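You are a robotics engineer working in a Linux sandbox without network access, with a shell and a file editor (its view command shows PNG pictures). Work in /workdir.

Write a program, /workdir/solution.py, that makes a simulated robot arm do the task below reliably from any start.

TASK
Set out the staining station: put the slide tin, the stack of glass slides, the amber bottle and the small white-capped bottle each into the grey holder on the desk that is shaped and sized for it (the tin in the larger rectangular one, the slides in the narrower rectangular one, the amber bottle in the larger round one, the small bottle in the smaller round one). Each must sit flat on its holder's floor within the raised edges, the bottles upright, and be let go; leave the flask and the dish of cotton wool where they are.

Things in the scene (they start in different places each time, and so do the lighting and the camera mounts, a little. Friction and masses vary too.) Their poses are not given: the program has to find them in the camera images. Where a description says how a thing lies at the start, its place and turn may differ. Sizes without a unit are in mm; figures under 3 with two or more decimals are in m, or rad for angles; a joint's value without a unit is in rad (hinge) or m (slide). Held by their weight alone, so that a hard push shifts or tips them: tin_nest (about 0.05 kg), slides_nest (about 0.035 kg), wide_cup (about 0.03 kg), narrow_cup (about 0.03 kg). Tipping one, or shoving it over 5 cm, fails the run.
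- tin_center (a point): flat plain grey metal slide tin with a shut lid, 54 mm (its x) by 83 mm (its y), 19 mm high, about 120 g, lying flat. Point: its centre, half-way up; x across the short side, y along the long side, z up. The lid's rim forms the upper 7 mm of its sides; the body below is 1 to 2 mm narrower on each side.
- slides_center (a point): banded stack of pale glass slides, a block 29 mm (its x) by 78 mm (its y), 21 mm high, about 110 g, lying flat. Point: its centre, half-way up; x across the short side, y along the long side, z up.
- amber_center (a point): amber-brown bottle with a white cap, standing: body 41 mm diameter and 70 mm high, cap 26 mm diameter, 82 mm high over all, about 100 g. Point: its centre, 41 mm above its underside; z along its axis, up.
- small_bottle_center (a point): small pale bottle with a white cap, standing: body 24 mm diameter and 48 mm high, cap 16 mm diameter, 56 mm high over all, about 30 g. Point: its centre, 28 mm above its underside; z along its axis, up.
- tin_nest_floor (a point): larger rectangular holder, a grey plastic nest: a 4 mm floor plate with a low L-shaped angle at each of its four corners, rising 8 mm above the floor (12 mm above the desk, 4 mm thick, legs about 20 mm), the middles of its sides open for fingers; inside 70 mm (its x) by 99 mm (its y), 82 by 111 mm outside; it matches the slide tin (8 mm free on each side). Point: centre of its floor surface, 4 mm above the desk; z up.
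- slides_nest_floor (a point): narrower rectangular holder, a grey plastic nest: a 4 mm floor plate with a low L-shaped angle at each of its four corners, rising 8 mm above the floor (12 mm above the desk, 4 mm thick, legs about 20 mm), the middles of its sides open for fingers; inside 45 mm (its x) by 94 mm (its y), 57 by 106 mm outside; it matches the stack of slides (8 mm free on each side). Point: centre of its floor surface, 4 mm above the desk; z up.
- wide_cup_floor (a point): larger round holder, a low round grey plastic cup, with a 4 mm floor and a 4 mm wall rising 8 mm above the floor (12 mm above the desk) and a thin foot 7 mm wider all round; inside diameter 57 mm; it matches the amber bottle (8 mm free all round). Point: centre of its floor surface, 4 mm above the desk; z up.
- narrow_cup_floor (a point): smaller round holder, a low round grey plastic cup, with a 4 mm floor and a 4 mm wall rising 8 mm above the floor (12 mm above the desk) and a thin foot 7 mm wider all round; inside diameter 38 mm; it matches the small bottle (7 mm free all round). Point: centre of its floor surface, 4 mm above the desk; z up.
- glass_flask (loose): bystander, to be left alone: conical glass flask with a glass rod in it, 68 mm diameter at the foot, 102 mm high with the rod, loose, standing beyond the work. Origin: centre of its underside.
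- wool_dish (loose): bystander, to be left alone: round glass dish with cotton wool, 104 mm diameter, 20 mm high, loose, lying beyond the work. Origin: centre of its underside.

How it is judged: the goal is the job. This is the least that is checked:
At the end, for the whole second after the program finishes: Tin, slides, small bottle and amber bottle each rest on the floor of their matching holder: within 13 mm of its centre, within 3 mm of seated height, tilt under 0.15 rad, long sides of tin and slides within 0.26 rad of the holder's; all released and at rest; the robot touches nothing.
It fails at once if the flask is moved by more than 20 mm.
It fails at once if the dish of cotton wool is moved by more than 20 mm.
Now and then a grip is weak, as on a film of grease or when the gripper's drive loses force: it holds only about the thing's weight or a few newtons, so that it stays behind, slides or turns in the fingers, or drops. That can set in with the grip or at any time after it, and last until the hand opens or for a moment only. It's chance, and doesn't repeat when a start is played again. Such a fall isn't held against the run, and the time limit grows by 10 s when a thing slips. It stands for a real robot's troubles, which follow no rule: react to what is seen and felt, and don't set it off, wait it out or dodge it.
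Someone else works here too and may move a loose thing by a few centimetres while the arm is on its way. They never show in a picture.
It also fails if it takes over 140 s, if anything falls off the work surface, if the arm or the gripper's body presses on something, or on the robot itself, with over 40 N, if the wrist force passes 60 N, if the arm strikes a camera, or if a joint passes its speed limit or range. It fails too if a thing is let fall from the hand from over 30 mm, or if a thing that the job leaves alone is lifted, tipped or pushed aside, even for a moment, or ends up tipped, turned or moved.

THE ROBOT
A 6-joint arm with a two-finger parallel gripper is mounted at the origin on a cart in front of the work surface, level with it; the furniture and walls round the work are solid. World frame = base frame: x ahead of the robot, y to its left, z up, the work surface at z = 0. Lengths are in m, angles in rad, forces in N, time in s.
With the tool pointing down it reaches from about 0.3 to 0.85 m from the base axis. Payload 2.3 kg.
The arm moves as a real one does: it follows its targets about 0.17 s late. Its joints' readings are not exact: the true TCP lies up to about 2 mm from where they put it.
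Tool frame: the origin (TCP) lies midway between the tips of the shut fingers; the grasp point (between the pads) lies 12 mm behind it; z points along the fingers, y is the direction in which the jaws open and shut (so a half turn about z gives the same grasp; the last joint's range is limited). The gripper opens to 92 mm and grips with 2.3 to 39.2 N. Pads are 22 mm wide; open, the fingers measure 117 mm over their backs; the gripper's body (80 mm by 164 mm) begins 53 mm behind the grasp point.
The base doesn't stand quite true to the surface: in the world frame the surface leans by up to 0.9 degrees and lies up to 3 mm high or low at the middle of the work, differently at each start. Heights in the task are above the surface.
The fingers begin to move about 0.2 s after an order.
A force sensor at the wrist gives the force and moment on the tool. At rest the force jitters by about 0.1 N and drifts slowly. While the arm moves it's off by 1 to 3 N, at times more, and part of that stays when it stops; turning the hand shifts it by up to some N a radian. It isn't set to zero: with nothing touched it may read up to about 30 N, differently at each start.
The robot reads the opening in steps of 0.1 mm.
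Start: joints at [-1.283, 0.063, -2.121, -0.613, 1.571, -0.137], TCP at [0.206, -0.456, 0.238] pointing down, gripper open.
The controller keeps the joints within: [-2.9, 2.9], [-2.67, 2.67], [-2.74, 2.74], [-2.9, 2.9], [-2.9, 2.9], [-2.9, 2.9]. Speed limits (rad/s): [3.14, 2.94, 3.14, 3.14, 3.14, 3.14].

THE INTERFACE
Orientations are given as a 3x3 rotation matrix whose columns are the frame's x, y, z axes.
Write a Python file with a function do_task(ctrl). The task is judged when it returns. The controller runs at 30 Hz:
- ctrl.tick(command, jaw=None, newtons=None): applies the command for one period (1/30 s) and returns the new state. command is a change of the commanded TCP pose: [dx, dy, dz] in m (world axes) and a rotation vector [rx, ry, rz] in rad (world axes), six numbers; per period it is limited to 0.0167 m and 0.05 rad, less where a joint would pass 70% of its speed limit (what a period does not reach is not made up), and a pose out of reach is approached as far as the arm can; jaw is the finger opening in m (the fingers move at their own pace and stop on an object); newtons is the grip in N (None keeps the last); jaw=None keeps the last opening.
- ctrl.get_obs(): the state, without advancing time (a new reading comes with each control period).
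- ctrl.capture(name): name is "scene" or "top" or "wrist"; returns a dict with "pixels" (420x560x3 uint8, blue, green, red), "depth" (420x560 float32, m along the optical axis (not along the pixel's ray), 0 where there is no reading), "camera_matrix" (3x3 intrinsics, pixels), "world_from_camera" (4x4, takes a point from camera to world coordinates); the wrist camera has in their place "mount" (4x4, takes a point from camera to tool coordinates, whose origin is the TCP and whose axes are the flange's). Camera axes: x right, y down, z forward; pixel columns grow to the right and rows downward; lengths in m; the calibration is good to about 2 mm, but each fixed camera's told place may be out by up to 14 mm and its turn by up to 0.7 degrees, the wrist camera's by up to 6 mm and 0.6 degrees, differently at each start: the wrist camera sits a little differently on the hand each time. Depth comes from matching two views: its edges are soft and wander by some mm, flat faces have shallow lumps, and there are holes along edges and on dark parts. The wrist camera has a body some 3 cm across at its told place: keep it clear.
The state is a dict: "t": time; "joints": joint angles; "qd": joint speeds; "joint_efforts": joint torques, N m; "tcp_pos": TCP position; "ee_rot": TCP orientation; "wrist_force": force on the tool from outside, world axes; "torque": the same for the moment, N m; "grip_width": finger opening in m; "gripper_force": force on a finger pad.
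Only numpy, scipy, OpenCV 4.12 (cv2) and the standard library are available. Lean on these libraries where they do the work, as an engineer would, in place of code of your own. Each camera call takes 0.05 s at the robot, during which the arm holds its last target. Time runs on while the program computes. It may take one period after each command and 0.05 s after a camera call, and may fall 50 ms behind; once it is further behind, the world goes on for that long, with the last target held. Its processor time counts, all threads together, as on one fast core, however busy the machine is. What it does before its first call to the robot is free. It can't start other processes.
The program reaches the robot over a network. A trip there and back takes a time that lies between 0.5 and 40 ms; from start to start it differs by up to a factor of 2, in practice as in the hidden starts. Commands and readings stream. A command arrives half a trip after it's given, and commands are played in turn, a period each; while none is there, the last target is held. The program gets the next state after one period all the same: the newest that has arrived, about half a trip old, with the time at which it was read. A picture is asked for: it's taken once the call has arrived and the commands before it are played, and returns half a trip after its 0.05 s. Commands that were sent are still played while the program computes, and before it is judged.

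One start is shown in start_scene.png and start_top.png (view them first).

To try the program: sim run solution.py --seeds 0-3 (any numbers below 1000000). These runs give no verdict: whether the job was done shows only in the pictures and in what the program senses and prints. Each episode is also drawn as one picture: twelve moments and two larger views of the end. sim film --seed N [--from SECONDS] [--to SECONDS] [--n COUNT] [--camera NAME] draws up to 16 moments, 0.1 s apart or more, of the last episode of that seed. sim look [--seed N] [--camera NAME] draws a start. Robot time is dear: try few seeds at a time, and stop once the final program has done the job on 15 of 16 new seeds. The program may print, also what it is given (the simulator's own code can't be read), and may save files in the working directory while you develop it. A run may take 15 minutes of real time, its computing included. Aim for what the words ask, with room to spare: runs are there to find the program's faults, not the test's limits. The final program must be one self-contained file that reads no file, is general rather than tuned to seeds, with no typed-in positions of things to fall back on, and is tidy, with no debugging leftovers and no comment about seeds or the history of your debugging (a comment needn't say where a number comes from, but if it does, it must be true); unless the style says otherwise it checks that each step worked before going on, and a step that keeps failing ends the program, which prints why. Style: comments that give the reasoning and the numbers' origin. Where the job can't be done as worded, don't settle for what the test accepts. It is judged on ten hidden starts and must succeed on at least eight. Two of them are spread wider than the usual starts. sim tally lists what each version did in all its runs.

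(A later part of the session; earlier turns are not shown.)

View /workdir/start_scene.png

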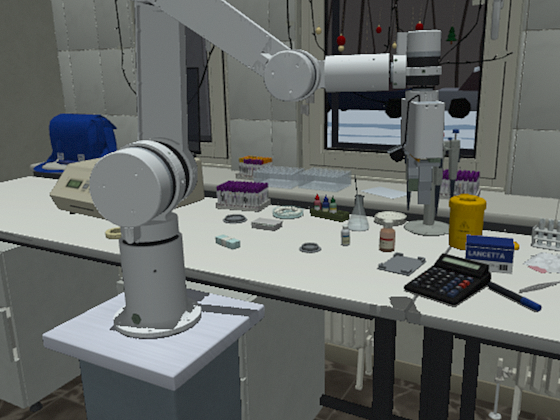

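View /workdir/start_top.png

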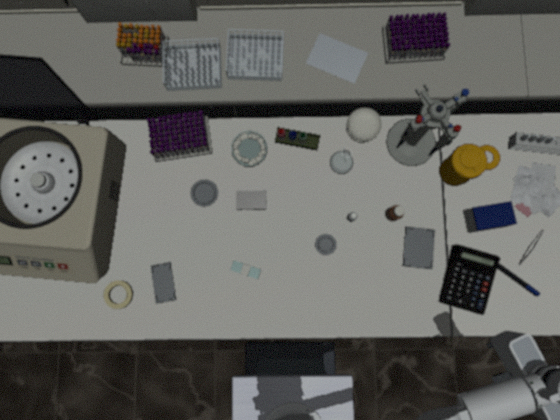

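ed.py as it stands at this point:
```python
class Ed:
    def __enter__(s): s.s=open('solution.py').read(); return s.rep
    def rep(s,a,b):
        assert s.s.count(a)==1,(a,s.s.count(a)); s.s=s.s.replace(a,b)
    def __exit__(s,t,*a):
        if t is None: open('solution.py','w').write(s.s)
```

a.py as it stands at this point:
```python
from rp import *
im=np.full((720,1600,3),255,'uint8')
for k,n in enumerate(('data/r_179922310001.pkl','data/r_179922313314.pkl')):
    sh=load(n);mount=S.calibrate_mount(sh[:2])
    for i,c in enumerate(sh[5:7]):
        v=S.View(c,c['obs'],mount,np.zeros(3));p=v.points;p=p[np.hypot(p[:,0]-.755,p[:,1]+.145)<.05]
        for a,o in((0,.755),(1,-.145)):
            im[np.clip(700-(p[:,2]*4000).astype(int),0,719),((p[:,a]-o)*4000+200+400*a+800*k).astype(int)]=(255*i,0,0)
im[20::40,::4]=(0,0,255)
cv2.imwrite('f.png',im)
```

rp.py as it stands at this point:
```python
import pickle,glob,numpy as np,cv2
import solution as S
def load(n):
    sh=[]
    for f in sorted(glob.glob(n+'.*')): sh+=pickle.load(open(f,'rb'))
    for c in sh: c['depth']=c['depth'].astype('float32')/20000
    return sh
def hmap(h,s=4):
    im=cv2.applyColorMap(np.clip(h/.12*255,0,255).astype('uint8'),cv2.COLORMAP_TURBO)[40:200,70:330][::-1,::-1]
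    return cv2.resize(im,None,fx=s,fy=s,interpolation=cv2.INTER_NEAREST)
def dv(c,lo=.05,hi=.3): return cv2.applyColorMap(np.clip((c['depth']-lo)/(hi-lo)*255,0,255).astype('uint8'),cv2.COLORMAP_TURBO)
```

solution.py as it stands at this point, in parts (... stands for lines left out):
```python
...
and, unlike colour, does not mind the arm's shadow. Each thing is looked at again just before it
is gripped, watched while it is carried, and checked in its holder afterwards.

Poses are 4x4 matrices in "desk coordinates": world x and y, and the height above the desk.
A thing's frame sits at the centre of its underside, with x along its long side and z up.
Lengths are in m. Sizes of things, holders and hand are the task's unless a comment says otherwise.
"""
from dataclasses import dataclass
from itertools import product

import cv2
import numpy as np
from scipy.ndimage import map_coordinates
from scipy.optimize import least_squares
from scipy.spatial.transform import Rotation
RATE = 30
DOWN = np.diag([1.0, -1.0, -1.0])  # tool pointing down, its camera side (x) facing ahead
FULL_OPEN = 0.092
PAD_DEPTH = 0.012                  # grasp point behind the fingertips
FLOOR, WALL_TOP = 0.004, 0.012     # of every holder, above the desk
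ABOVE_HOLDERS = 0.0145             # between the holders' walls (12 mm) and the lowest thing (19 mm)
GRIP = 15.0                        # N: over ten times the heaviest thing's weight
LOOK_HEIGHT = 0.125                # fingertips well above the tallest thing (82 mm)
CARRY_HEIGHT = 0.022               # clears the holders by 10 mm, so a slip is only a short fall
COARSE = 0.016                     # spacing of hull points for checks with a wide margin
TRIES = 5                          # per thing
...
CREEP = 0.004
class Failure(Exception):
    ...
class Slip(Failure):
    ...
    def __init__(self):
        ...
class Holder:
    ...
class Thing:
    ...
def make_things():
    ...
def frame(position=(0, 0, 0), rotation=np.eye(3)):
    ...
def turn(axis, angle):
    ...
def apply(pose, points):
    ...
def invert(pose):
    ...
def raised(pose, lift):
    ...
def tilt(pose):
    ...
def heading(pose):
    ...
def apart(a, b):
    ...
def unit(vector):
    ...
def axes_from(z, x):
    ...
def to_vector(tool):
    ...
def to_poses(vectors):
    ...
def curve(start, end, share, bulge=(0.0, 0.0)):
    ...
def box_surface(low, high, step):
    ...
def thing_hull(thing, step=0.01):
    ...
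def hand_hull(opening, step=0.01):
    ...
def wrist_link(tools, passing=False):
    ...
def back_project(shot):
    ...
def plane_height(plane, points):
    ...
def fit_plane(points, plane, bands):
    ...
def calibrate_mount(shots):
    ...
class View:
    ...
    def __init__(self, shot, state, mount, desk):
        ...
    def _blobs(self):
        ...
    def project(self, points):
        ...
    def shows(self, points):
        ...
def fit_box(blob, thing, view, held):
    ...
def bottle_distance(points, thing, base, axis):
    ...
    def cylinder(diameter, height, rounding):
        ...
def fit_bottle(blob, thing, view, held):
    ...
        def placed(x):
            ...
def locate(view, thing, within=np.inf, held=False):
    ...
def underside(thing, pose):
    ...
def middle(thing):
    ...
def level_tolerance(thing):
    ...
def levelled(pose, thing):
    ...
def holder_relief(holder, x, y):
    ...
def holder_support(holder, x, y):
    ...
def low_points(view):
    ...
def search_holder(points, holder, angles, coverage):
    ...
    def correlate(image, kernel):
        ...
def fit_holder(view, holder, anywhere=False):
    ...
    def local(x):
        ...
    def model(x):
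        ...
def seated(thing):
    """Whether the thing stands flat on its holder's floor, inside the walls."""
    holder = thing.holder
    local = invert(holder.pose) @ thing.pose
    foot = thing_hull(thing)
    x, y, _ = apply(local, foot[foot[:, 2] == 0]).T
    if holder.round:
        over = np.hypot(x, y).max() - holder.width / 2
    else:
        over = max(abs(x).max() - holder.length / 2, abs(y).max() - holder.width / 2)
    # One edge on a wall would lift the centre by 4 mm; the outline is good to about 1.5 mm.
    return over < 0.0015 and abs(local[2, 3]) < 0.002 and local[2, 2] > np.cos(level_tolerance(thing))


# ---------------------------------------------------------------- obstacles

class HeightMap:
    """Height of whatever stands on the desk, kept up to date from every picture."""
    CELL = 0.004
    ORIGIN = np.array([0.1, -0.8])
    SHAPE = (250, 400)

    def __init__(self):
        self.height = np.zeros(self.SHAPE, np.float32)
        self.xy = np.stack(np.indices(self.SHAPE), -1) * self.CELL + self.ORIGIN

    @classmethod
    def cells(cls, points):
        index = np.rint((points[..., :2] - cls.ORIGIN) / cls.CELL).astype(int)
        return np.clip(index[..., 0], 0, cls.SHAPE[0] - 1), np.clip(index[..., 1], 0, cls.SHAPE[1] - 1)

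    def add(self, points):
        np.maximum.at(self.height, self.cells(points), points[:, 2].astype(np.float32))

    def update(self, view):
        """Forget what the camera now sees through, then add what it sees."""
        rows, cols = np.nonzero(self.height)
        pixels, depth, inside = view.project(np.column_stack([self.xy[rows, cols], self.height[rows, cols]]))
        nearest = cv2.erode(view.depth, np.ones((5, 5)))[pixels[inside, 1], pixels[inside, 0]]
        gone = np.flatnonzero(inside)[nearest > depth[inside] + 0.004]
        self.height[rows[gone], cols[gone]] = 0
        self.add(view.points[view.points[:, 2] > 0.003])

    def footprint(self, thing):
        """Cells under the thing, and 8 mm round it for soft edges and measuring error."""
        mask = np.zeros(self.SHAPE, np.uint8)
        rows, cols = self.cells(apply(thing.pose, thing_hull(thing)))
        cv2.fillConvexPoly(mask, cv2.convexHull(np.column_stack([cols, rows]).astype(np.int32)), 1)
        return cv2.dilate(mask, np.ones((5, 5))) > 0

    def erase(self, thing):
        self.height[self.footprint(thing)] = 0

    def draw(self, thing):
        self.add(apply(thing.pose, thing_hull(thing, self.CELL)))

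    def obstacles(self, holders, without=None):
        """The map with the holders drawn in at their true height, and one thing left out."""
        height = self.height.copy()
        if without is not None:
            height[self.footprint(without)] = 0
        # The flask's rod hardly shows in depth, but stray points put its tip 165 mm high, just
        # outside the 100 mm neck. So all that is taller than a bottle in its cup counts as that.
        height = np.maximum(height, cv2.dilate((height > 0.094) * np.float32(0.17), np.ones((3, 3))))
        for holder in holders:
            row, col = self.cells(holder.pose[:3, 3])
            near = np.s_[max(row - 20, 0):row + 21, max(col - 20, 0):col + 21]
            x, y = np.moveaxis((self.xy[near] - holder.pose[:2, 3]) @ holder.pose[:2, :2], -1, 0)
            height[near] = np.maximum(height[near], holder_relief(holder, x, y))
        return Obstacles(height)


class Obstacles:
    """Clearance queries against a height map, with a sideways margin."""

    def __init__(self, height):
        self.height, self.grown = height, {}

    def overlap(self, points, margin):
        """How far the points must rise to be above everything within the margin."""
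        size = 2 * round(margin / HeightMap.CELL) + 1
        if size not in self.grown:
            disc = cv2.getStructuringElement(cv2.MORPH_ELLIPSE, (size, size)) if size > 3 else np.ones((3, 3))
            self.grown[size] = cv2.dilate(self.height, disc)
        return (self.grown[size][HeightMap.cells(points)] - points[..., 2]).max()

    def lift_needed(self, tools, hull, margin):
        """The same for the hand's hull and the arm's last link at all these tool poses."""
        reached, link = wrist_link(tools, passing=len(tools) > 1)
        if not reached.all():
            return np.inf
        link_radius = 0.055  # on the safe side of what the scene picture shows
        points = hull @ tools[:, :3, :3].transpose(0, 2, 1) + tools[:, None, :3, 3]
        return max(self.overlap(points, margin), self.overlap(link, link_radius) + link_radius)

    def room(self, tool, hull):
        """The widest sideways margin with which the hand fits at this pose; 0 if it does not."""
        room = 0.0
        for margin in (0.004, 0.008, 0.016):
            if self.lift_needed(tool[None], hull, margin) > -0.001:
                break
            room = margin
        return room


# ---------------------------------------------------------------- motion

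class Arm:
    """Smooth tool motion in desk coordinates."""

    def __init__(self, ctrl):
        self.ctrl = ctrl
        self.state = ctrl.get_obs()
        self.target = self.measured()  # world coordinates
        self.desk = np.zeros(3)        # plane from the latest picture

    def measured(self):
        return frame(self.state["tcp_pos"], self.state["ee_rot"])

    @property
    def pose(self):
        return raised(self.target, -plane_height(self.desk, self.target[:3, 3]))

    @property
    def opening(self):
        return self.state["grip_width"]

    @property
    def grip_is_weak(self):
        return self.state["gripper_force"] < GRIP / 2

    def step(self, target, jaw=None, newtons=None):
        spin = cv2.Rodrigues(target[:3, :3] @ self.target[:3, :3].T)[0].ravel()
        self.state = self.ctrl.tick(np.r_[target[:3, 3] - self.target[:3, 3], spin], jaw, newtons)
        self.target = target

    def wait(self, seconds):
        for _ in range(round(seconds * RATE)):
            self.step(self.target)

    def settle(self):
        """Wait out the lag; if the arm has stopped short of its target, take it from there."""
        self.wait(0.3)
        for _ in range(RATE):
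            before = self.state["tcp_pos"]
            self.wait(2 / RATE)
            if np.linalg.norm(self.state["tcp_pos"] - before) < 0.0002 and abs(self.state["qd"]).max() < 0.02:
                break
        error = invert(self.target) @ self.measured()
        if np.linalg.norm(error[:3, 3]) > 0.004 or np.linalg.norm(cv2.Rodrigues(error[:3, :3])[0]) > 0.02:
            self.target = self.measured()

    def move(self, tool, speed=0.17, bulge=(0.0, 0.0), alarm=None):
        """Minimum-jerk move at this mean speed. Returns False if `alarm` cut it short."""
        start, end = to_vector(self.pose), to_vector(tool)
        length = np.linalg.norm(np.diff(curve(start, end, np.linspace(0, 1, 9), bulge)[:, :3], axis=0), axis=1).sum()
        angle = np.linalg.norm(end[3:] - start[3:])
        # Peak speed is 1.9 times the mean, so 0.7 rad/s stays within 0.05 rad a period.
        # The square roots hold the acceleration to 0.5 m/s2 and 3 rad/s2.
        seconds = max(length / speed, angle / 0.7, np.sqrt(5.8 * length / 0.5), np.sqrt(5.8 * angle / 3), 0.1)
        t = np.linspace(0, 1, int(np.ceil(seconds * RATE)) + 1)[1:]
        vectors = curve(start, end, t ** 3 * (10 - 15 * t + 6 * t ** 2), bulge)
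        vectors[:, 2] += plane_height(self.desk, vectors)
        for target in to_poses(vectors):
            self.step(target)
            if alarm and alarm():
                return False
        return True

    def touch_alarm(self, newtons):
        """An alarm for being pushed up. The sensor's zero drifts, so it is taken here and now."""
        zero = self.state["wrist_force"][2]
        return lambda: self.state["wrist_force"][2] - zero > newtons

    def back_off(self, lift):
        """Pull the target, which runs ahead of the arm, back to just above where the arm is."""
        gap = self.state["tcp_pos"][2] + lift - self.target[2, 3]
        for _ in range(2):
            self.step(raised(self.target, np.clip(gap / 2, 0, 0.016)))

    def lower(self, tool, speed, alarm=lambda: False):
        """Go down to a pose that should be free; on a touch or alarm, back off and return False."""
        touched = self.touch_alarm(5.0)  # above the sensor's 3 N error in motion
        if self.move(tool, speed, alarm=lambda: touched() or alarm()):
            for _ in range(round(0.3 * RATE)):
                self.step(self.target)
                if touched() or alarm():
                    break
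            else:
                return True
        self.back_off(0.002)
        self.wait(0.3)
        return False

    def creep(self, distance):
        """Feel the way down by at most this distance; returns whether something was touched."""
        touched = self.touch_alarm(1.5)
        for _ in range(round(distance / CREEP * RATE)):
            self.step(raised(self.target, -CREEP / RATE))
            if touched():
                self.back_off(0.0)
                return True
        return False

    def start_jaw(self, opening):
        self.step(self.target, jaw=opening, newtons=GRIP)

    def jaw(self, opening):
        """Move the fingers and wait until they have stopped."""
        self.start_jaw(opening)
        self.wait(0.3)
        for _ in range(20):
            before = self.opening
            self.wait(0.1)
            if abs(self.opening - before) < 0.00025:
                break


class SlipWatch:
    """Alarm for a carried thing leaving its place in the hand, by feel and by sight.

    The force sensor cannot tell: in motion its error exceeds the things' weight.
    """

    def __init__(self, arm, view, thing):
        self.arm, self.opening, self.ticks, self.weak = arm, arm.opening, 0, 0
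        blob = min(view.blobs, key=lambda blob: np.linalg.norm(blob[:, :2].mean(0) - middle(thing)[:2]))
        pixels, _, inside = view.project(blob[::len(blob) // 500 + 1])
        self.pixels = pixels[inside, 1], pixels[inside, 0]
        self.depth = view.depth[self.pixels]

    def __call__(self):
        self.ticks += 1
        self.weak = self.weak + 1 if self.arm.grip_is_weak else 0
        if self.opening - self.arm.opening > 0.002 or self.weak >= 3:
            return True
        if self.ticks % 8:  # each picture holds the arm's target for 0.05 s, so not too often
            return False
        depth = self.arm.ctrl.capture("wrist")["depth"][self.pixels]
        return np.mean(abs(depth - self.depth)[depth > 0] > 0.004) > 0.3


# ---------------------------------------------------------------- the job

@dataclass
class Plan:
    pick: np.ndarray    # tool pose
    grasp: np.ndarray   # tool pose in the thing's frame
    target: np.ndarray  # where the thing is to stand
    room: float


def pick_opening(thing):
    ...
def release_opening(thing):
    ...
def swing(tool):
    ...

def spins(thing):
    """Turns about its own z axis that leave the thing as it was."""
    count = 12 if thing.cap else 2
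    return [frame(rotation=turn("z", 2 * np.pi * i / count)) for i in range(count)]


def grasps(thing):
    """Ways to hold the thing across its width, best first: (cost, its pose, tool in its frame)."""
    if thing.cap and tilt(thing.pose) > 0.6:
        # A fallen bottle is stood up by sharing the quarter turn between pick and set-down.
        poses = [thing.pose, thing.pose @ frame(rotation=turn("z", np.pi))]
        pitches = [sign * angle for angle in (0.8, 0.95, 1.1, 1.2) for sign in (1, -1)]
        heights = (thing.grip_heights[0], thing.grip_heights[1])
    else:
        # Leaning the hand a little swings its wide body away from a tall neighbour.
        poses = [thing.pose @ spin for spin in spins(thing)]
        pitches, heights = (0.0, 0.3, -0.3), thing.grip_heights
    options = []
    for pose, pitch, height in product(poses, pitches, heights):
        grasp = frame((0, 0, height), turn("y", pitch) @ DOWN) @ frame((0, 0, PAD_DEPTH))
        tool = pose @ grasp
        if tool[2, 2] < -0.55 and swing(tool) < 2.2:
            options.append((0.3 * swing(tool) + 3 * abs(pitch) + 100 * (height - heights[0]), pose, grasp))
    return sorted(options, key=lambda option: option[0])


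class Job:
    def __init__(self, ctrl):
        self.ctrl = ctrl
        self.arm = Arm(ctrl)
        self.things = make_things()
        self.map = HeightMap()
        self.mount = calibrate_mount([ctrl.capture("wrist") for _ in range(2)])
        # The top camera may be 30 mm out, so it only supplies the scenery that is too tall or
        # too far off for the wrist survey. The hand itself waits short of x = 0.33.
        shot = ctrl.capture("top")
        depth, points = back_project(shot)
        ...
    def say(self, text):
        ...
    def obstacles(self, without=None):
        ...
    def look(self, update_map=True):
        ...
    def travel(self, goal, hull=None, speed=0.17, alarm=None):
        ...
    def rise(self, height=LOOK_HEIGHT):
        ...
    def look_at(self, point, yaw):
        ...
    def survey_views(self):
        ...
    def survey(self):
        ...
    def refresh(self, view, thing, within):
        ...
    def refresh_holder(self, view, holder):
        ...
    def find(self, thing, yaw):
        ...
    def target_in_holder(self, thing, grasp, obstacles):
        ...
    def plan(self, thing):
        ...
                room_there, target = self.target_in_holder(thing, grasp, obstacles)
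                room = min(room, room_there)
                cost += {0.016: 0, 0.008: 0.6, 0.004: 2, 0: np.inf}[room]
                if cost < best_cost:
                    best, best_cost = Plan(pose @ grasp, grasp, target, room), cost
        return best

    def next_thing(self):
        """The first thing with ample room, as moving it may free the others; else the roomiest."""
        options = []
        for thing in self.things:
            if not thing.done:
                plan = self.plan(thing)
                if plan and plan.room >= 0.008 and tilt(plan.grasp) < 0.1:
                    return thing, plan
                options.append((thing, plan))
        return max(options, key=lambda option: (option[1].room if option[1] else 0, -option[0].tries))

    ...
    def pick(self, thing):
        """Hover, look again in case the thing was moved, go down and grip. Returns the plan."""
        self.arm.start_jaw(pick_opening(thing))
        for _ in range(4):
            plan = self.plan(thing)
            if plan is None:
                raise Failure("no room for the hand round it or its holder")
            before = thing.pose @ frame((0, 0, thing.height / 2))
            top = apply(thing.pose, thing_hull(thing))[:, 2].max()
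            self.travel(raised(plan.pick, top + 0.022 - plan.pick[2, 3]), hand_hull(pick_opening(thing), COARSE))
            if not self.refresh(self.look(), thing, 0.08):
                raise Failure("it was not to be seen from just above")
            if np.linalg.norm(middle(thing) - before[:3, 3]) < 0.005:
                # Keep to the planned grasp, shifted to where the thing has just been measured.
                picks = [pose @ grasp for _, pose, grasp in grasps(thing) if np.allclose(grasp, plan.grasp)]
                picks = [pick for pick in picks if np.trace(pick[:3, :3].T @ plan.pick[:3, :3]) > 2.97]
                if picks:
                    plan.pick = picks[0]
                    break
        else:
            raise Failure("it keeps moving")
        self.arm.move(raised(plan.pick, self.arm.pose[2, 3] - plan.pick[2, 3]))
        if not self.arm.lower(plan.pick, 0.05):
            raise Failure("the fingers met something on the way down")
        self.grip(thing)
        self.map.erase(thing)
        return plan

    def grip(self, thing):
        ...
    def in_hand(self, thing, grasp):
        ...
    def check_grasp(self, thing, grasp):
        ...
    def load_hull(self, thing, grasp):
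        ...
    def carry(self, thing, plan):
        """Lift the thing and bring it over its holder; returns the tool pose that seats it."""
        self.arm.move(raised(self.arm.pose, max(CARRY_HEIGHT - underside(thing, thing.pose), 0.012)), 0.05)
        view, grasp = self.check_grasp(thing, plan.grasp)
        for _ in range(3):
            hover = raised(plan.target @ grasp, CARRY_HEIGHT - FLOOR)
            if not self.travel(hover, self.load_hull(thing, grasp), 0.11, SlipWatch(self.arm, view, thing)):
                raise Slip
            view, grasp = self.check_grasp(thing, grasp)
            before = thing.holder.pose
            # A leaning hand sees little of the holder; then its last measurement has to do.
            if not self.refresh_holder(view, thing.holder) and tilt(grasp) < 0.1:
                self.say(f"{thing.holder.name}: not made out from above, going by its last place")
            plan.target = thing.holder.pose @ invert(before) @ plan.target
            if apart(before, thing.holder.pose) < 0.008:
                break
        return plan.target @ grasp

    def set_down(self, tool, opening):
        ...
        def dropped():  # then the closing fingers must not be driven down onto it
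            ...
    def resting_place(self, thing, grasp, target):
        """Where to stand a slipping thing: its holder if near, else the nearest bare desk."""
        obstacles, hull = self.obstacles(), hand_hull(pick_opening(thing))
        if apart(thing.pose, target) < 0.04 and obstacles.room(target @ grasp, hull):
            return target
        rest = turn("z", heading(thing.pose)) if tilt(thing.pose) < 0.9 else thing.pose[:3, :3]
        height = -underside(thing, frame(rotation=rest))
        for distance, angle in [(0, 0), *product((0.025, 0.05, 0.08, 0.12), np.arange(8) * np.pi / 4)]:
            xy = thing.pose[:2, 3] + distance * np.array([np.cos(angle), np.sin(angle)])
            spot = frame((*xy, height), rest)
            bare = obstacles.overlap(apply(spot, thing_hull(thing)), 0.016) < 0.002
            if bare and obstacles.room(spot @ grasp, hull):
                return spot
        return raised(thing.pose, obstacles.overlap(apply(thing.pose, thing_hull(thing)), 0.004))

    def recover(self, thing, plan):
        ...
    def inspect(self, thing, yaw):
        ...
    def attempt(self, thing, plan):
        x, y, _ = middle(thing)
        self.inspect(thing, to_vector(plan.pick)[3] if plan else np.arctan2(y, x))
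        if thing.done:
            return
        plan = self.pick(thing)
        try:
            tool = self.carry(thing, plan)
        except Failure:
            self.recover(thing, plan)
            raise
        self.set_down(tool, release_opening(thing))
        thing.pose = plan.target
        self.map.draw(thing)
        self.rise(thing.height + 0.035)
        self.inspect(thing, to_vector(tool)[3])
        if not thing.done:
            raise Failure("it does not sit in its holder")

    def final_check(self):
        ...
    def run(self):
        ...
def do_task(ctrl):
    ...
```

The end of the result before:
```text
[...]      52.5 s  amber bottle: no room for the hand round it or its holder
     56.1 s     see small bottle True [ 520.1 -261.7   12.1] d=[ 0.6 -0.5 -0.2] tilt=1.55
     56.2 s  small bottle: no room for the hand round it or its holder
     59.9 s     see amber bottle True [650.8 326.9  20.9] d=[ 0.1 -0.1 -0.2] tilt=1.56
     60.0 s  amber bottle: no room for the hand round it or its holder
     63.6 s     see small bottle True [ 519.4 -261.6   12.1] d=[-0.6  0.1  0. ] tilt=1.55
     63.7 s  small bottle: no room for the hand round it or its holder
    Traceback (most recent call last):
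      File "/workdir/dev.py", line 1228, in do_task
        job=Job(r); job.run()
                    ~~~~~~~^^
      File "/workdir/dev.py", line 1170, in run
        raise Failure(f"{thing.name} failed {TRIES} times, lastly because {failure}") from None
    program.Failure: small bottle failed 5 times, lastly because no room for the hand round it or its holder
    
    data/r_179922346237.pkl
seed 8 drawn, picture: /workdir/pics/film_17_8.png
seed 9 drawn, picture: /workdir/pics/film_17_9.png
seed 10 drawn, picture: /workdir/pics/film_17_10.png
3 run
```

```bash
cd /workdir; python3 - <<'E'
from ed import Ed
with Ed() as rep:
    a=open('solution.py').read()
    i=a.index("def grasps(thing):");j=a.index("class Job:")
    rep(a[i:j],'''def grasps(thing):
    """Ways to hold the thing across its width, best first: (cost, its pose, tool in its frame)."""
    fallen = thing.cap and tilt(thing.pose) > 0.6
    if fallen:
        # A fallen bottle is stood up by sharing the quarter turn between pick and set-down.
        poses = [thing.pose, thing.pose @ frame(rotation=turn("z", np.pi))]
        pitches = [sign * angle for angle in (0.8, 0.95, 1.1, 1.2, 1.3, 0.65) for sign in (1, -1)]
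    else:
        # Leaning the hand a little swings its wide body away from a tall neighbour.
        poses = [thing.pose @ spin for spin in spins(thing)]
        pitches = (0.0, 0.3, -0.3)
    options = []
    for pose, pitch, height in product(poses, pitches, thing.grip_heights):
        grasp = frame((0, 0, height), turn("y", pitch) @ DOWN) @ frame((0, 0, PAD_DEPTH))
        tool = pose @ grasp
        if tool[2, 2] > -0.55 or swing(tool) > 2.2:
            continue
        if fallen:  # hold it above its axis if need be, to keep the pads' corners 4 mm off the desk
            corner = tool[2, 3] - 0.011 * abs(tool[2, 0])
            grasp = frame((np.sign(pose[2, 0]) * max(0, 0.004 - corner), 0, 0)) @ grasp
        lean = abs(abs(pitch) - 0.8) if fallen else abs(pitch)
        options.append((0.3 * swing(tool) + 3 * lean + 100 * (height - thing.grip_heights[0]), pose, grasp))
    return sorted(options, key=lambda option: option[0])


''')
    rep('''                picks = [pose @ grasp for _, pose, grasp in grasps(thing) if np.allclose(grasp, plan.grasp)]
                picks = [pick for pick in picks if np.trace(pick[:3, :3].T @ plan.pick[:3, :3]) > 2.97]
                if picks:
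                    plan.pick = picks[0]
                    break
''','''                picks = [thing.pose @ spin @ plan.grasp for spin in spins(thing)]
                pick = max(picks, key=lambda pick: np.trace(pick[:3, :3].T @ plan.pick[:3, :3]))
                if np.trace(pick[:3, :3].T @ plan.pick[:3, :3]) > 1 + 2 * np.cos(0.3):
                    plan.pick = pick
                    break
''')
E
cat > a.py <<'E'
from rp import *
import time
def mk(n,k=3):
    sh=load(n);j=S.Job.__new__(S.Job);j.mount=S.calibrate_mount(sh[:2]);j.map=m=S.HeightMap();j.things=S.make_things()
    d,p=S.back_project(sh[2]);p=S.apply(sh[2]['world_from_camera'],p[d>0]);m.add(p[(p[:,2]>.11)&(p[:,0]>.33)])
    for c in sh[3:3+k]:
        v=S.View(c,c['obs'],j.mount,np.zeros(3));m.update(v)
        for t in j.things:
            p,f=S.locate(v,t)
            if p is not None:t.pose=S.levelled(p,t)
            p,f=S.fit_holder(v,t.holder,True)
            if f<min(1,t.holder.misfit):t.holder.pose,t.holder.misfit=p,f
    return j,sh
if __name__=='__main__':
  rng=np.random.default_rng(0)
  for n in ('data/r_179922348874.pkl','data/r_179922346415.pkl','data/r_179922346237.pkl'):
    j,sh=mk(n)
    for t in j.things[2:]:
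        j.map.erase(t);ob=j.obstacles();ok=[];t0=time.time()
        while len(ok)<40:
            x,y,a=rng.uniform(.38,.68),rng.uniform(-.33,.33),rng.uniform(0,6.28)
            t.pose=S.frame((x,y,t.width/2),S.turn('z',a)@S.turn('y',np.pi/2))
            if ob.overlap(S.apply(t.pose,S.thing_hull(t)),.012)>.002 or np.hypot(x,y)<.41: continue
            p=j.plan(t);ok.append(p is not None)
            if p is None: print('   no',round(np.hypot(x,y),2),round((a-np.arctan2(y,x))%6.28,1),round(y,2),end=';')
        print(t.name,np.mean(ok),(time.time()-t0)/40)
    if '6415' in n:
        c=[c for c in sh if 38.3<c['obs']['t']<38.7][-1];v=S.View(c,c['obs'],j.mount,np.zeros(3));t=j.things[3]
        cv2.imwrite('f.png',dv(c));print([(len(b),S.fit_bottle(b,t,v,False)[1]) for b in v.blobs])
E
python3 a.py
```

View /workdir/f.png

```text
   no 0.57 0.1 -0.08;   no 0.64 0.6 -0.18;   no 0.51 6.1 0.08;   no 0.67 4.8 -0.03;   no 0.71 4.9 -0.25;   no 0.73 5.9 0.31;   no 0.71 5.6 0.32;   no 0.68 1.2 0.28;   no 0.67 1.1 -0.18;   no 0.63 5.3 -0.06;   no 0.71 5.8 -0.25;   no 0.69 1.3 -0.12;small bottle 0.7 0.013383352756500244
   no 0.66 1.1 -0.17;   no 0.66 2.9 -0.27;   no 0.64 5.8 -0.02;   no 0.64 6.2 -0.05;   no 0.65 5.4 -0.02;   no 0.5 3.0 0.24;   no 0.59 0.1 0.26;   no 0.63 2.9 0.06;amber bottle 0.8 0.012937432527542115
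   no 0.69 0.8 0.21;   no 0.69 5.4 -0.16;   no 0.44 5.9 0.06;   no 0.67 3.1 0.32;   no 0.58 2.7 0.23;   no 0.69 6.2 0.26;   no 0.57 1.0 0.21;   no 0.56 0.1 0.23;   no 0.71 1.2 0.29;   no 0.72 5.7 0.26;   no 0.54 2.8 0.18;   no 0.53 3.4 -0.32;small bottle 0.7 0.014187127351760864
   no 0.68 1.3 -0.22;   no 0.69 0.1 0.26;   no 0.59 2.3 0.31;   no 0.69 0.5 0.2;   no 0.42 1.5 0.08;   no 0.54 5.2 -0.22;   no 0.64 1.2 -0.12;amber bottle 0.825 0.015087687969207763
[(1052, inf), (5109, inf), (1828, np.float64(1.9234972677595628))]
   no 0.68 6.1 -0.27;   no 0.57 1.7 0.31;   no 0.61 4.8 0.33;   no 0.43 6.3 -0.02;   no 0.56 2.3 0.24;   no 0.65 2.6 0.05;   no 0.71 4.7 -0.33;   no 0.62 5.6 -0.11;   no 0.59 1.6 -0.16;   no 0.59 0.7 0.23;   no 0.53 4.7 0.05;   no 0.6 4.6 0.12;   no 0.49 5.7 0.1;small bottle 0.675 0.01944807767868042
   no 0.48 0.7 -0.01;   no 0.73 4.2 -0.32;   no 0.62 0.8 -0.08;   no 0.45 5.4 0.03;   no 0.58 0.1 0.07;   no 0.58 0.2 -0.32;   no 0.63 5.0 0.13;amber bottle 0.825 0.014245182275772095
```

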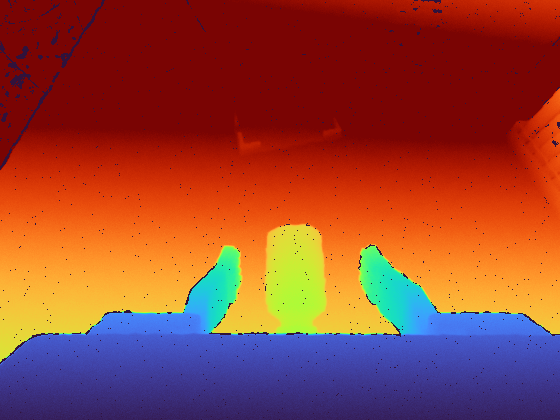

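```bash
cd /workdir; python3 - <<'E'
from ed import Ed
with Ed() as rep:
    rep("import dataclass\n","import dataclass, replace\n")
    rep('''    room: float

''','''    room: float
    final: bool = True  # False: the target is only a better place to take it from

''')
    rep('''def grasps(thing):
    """Ways to hold the thing across its width, best first: (cost, its pose, tool in its frame)."""
    fallen = thing.cap and tilt(thing.pose) > 0.6
    if fallen:
        # A fallen bottle is stood up by sharing the quarter turn between pick and set-down.
        poses = [thing.pose, thing.pose @ frame(rotation=turn("z", np.pi))]
        pitches = [sign * angle for angle in (0.8, 0.95, 1.1, 1.2, 1.3, 0.65) for sign in (1, -1)]
''','''def has_fallen(thing):
    return bool(thing.cap) and tilt(thing.pose) > 0.6


def grasps(thing, righting=True):
    """Ways to hold the thing across its width, best first: (cost, its pose, tool in its frame)."""
    fallen = has_fallen(thing)
    if fallen:
        # A fallen bottle is stood up by sharing the quarter turn between pick and set-down.
        poses = [thing.pose, thing.pose @ frame(rotation=turn("z", np.pi))]
        angles = (0.65, 0.8, 0.95, 1.1, 1.2, 1.3) if righting else (np.pi / 2,)
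        pitches = [sign * angle for angle in angles for sign in (1, -1)]
''')
    rep('''    def next_thing(self):''','''    def plan_turning(self, thing):
        """For a fallen bottle that cannot be stood up where it is: lay it down elsewhere, across
        the line to the base, where the hand can lean freely."""
        obstacles, hull = self.obstacles(without=thing), hand_hull(pick_opening(thing))
        spots = sorted(product(np.arange(0.45, 0.61, 0.05), np.arange(-0.25, 0.26, 0.05)),
                       key=lambda spot: np.linalg.norm(spot - middle(thing)[:2]))
        for _, pose, grasp in grasps(thing, righting=False):
            if not obstacles.room(pose @ grasp, hull):
                continue
            for (x, y), side in product(spots, (1, -1)):
                lying = turn("z", np.arctan2(y, x) + side * np.pi / 2) @ turn("y", np.pi / 2)
                rolled = turn("z", np.pi * (pose[2, 0] > 0))
                target = frame((x, y, thing.width / 2), lying @ rolled) @ frame((0, 0, -thing.height / 2))
                if (is_bare(obstacles, thing, target) and obstacles.room(target @ grasp, hull)
                        and self.plan(replace(thing, pose=target))):
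                    return Plan(pose @ grasp, grasp, target, 0.0, final=False)
        return None

    def next_thing(self):''')
    rep('''class Job:''','''def is_bare(obstacles, thing, pose):
    """Whether the desk is free for the thing at this pose, and for 16 mm round it."""
    points = apply(pose, thing_hull(thing))
    return obstacles.overlap(points * (1, 1, 0), 0.016) < 0.006


class Job:''')
    rep('''            bare = obstacles.overlap(apply(spot, thing_hull(thing)), 0.016) < 0.002
            if bare and obstacles''','''            if is_bare(obstacles, thing, spot) and obstacles''')
    rep('''            plan = self.plan(thing)
            if plan is None:
                raise''','''            plan = self.plan(thing)
            if plan is None and has_fallen(thing):
                plan = self.plan_turning(thing)
            if plan is None:
                raise''')
    rep('''            if not self.refresh(self.look(), thing, 0.08):
                raise''','''            # A leaning hand hides part of the thing; then the look just before has to do.
            if not self.refresh(self.look(), thing, 0.08) and tilt(plan.pick) < 0.2:
                raise''')
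    rep('''            view, grasp = self.check_grasp(thing, grasp)
            before''','''            view, grasp = self.check_grasp(thing, grasp)
            if not plan.final:
                break
            before''')
    rep('''bring it over its holder; returns the tool pose that seats it.''','''bring it over its target; returns the tool pose that seats it.''')
    rep('''        self.inspect(thing, to_vector(tool)[3])
        if not thing.done:
''','''        if not plan.final:
            raise Failure("it had to be laid down again before it can be stood up")
        self.inspect(thing, to_vector(tool)[3])
        if not thing.done:
''')
E
cat > b.py <<'E'
from a import *
rng=np.random.default_rng(0)
for n in ('data/r_179922348874.pkl','data/r_179922346415.pkl','data/r_179922346237.pkl'):
    j,sh=mk(n)
    for t in j.things[2:]:
        j.map.erase(t);ob=j.obstacles();ok=[];tm=0
        while len(ok)<40:
            x,y,a=rng.uniform(.38,.68),rng.uniform(-.33,.33),rng.uniform(0,6.28)
            t.pose=S.frame((x,y,t.width/2),S.turn('z',a)@S.turn('y',np.pi/2))
            if ob.overlap(S.apply(t.pose,S.thing_hull(t)),.012)>.002 or np.hypot(x,y)<.41: continue
            t0=time.time();p=j.plan(t) or j.plan_turning(t);ok.append(p is not None);tm=max(tm,time.time()-t0)
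            if p is None: print('   no',round(x,2),round(y,2),round(a,1),end=';')
        print(t.name,np.mean(ok),tm)
E
python3 b.py; cat solution.py devtail.py inj1.py > dev.py; sim run dev.py --seeds 8-10 > o1.txt; cut -c1-170 o1.txt
```

```text
   no 0.56 -0.08 6.3;   no 0.62 -0.18 0.3;   no 0.51 0.08 6.2;   no 0.66 -0.25 4.6;   no 0.66 -0.25 5.4;   no 0.68 -0.12 1.1;small bottle 0.85 0.05328369140625
   no 0.64 -0.17 0.9;   no 0.6 -0.27 2.5;   no 0.64 -0.02 5.7;   no 0.65 -0.02 5.4;   no 0.44 0.24 3.5;   no 0.53 0.26 0.5;   no 0.63 0.06 3.0;amber bottle 0.825 0.045517921447753906
   no 0.65 0.21 1.1;   no 0.68 -0.16 5.2;   no 0.43 0.06 6.0;   no 0.54 0.23 3.1;   no 0.53 0.21 1.4;   no 0.51 0.23 0.5;   no 0.67 0.26 6.0;   no 0.51 0.18 3.1;   no 0.42 -0.32 2.7;small bottle 0.775 0.07587170600891113
   no 0.51 0.31 2.9;   no 0.42 0.08 1.7;   no 0.5 -0.22 4.8;   no 0.63 -0.12 1.0;amber bottle 0.9 0.04784131050109863
   no 0.62 -0.27 5.7;   no 0.47 0.31 2.3;   no 0.51 0.33 5.4;   no 0.5 0.24 2.8;   no 0.64 0.05 2.7;   no 0.63 -0.33 4.2;   no 0.61 -0.11 5.4;   no 0.57 -0.16 1.3;   no 0.52 0.05 4.8;small bottle 0.775 0.08440756797790527
   no 0.48 -0.01 0.7;   no 0.65 -0.32 3.8;   no 0.62 -0.08 0.7;   no 0.58 0.07 0.2;amber bottle 0.9 0.05232715606689453
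seed 8: ran (72.63 s, 1.06 s of it while the program computed)
  peaks (forces smoothed over 0.04 s; joint_speed as a share of its limit): {'wrist_N': 3.3, 'joint_speed': 0.69}
  printed:
     10.2 s     see small bottle True [597.5  -1.9  -0.1] d=[ 1.8  2.4 -0. ] tilt=0.00
     11.7 s     see small bottle True [598.1  -1.3   0.1] d=[0.6 0.6 0.1] tilt=0.00
     14.0 s     picked small bottle room=0.016 pick=[ 0.6  -0.    0.02 -0.    0.    0.  ] place=[0.71 0.02 0.02 0.   0.   0.  ]
     19.5 s  TOPPLED small bottle towards 1.05
     21.5 s     see small bottle True [607.2  12.8  12.2] d=[-3.3 -7.5  0.2] tilt=1.55
     23.7 s     see small bottle True [609.3  13.2  12.5] d=[2.  0.4 0.2] tilt=1.55
     25.7 s     picked small bottle room=0.016 pick=[0.62 0.03 0.01 1.02 0.79 0.  ] place=[ 0.71  0.02  0.03 -1.05 -0.8   0.  ]
     26.6 s     hand [-0.6  0.2 -0.6] w=22.3 base=[609.8  13.3  35. ] tilt=1.554
     32.9 s     hand [0.  0.1 0.1] w=22.3 base=[708.3  21.3  23.7] tilt=0.005
     32.9 s     holder True [2.2 2.1] 0.000
             creep True 2.3
     38.4 s     see small bottle True [710.2  24.1   4.1] d=[-0.5  0.4  0.1] tilt=0.00
     38.4 s     holder True [-2.1 -1.1] 0.000
     38.4 s  small bottle: seated, 2.1 mm off centre
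     41.2 s     see amber bottle True [ 607.6 -316.2   -0. ] d=[3.9 1.1 0. ] tilt=0.00
     42.7 s     see amber bottle True [ 607.8 -315.3   -0. ] d=[0.3 0.9 0. ] tilt=0.00
     45.3 s     picked amber bottle room=0.016 pick=[ 0.61 -0.32  0.03 -0.49  0.    0.  ] place=[0.57 0.15 0.04 0.   0.   0.  ]
     50.1 s  TOPPLED amber bottle towards 3.14
     51.7 s     see amber bottle True [ 560.7 -361.    20.9] d=[-22.1 -45.7   0.4] tilt=1.56
     53.5 s     see amber bottle True [ 562.1 -361.8   21. ] d=[ 1.4 -0.9  0.1] tilt=1.56
     55.7 s     picked amber bottle room=0.016 pick=[ 0.52 -0.36  0.01 -0.12 -0.49  0.  ] place=[0.56 0.14 0.04 0.52 1.1  0.  ]
     56.7 s     hand [0.2 0.2 0.1] w=39.5 base=[ 562.4 -362.4   43.4] tilt=1.556
     65.3 s     hand [-0.  -0.  -0.5] w=39.5 base=[567.  145.7  22.4] tilt=0.011
     65.3 s     holder False [0. 0.] 0.000
             creep True 1.9
     71.1 s     see amber bottle True [567.8 144.3   3.9] d=[ 0.7 -2.  -0.1] tilt=0.00
     71.1 s     holder True [ 0.2 -2.2] 0.000
     71.1 s  amber bottle: seated, 0.6 mm off centre
     71.1 s  all four things are in their holders
    data/r_179922368660.pkl
seed 9: stopped at 24.65 s: the arm or the gripper's body pressed on something with over 40 N (24.65 s, 1.45 s of it while the program computed)
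  peaks (forces smoothed over 0.04 s; joint_speed as a share of its limit): {'wrist_N': 0.89, 'joint_speed': 0.69}; upsets: ['tin was moved 22 mm at 10.4 s']
  printed:
     11.0 s     see small bottle True [466.1 -75.3   0.1] d=[-0.8 -1.9  0.3] tilt=0.00
     12.6 s     see small bottle True [466.3 -74.5   0.1] d=[0.2 0.8 0.1] tilt=0.00
     14.9 s     picked small bottle room=0.016 pick=[ 0.47 -0.07  0.02  0.37  0.    0.  ] place=[0.48 0.12 0.02 0.   0.   0.  ]
     21.2 s  TOPPLED small bottle towards 2.62
     22.7 s     see small bottle True [453.5 -68.5  12.3] d=[ 8.8 -6.5  0.2] tilt=1.54
seed 10: ran (64.95 s, 1.69 s of it while the program computed)
  peaks (forces smoothed over 0.04 s; joint_speed as a share of its limit): {'wrist_N': 2.73, 'joint_speed': 0.66}
  printed:
     11.7 s     see small bottle True [ 531.8 -266.7    0.1] d=[ 1.9 -1.6 -0.1] tilt=0.00
     13.1 s     see small bottle True [ 532.2 -267.1    0.1] d=[ 0.4 -0.4 -0.1] tilt=0.00
     15.5 s     picked small bottle room=0.016 pick=[ 0.53 -0.27  0.02 -0.46  0.    0.  ] place=[ 0.68 -0.23  0.02  0.    0.    0.  ]
     20.3 s  TOPPLED small bottle towards 2.62
     21.8 s     see small bottle True [ 520.  -261.9   12.1] d=[ 9.4 -7.3  0.1] tilt=1.56
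     23.5 s     see small bottle True [ 520.  -262.1   12.1] d=[-0.  -0.2  0. ] tilt=1.55
     25.5 s     picked small bottle room=0.004 pick=[ 0.49 -0.25  0.01 -0.5  -0.49  0.  ] place=[ 0.68 -0.22  0.04 -2.09  1.1   0.  ]
     26.5 s     hand [ 0.7 -0.2  0.1] w=22.4 base=[ 520.1 -262.4   34.5] tilt=1.555
     35.4 s     hand [-0.1 -0.   0. ] w=22.4 base=[ 679.8 -225.    22.6] tilt=0.016
     35.4 s     holder False [0. 0.] 0.000
             creep True 2.8
     44.0 s     see small bottle True [ 681.9 -225.7    4. ] d=[ 2.3 -0.6  0. ] tilt=0.00
     44.0 s     holder True [ 1.7 -1.7] 0.000
     44.0 s  small bottle: seated, 1.2 mm off centre
     48.2 s     see amber bottle True [605.2 321.9  -0.2] d=[ 0.9 -2.2  0. ] tilt=0.00
     49.6 s     see amber bottle True [604.8 322.1  -0.2] d=[-0.4  0.3  0. ] tilt=0.00
     52.2 s     picked amber bottle room=0.016 pick=[0.6  0.32 0.03 0.49 0.   0.  ] place=[ 0.49  0.38  0.04 -1.05  0.    0.  ]
     58.0 s  TOPPLED amber bottle towards 5.76
     60.1 s     see amber bottle True [650.1 327.   20.9] d=[23.7 17.4  0.6] tilt=1.56
     60.2 s  amber bottle: no room for the hand round it or its holder
     61.4 s     see amber bottle True [650.7 327.3  21. ] d=[0.6 0.3 0. ] tilt=1.56
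     61.5 s  amber bottle: no room for the hand round it or its holder
     62.1 s     see amber bottle True [650.6 327.2  21. ] d=[-0.1 -0.2  0.1] tilt=1.55
     62.3 s  amber bottle: no room for the hand round it or its holder
     62.7 s     see amber bottle True [650.5 327.3  20.9] d=[-0.2  0.1 -0.1] tilt=1.56
     62.9 s  amber bottle: no room for the hand round it or its holder
     63.4 s     see amber bottle True [650.5 327.2  21. ] d=[ 0.1 -0.   0.1] tilt=1.56
     63.5 s  amber bottle: no room for the hand round it or its holder
    Traceback (most recent call last):
      File "/workdir/dev.py", line 1269, in do_task
        job=Job(r); job.run()
                    ~~~~~~~^^
      File "/workdir/dev.py", line 1211, in run
        raise Failure(f"{thing.name} failed {TRIES} times, lastly because {failure}") from None
    program.Failure: amber bottle failed 5 times, lastly because no room for the hand round it or its holder
    
    data/r_179922365412.pkl
seed 8 drawn, picture: /workdir/pics/film_20_8.png
seed 9 drawn, picture: /workdir/pics/film_20_9.png
seed 10 drawn, picture: /workdir/pics/film_20_10.png
3 run
```

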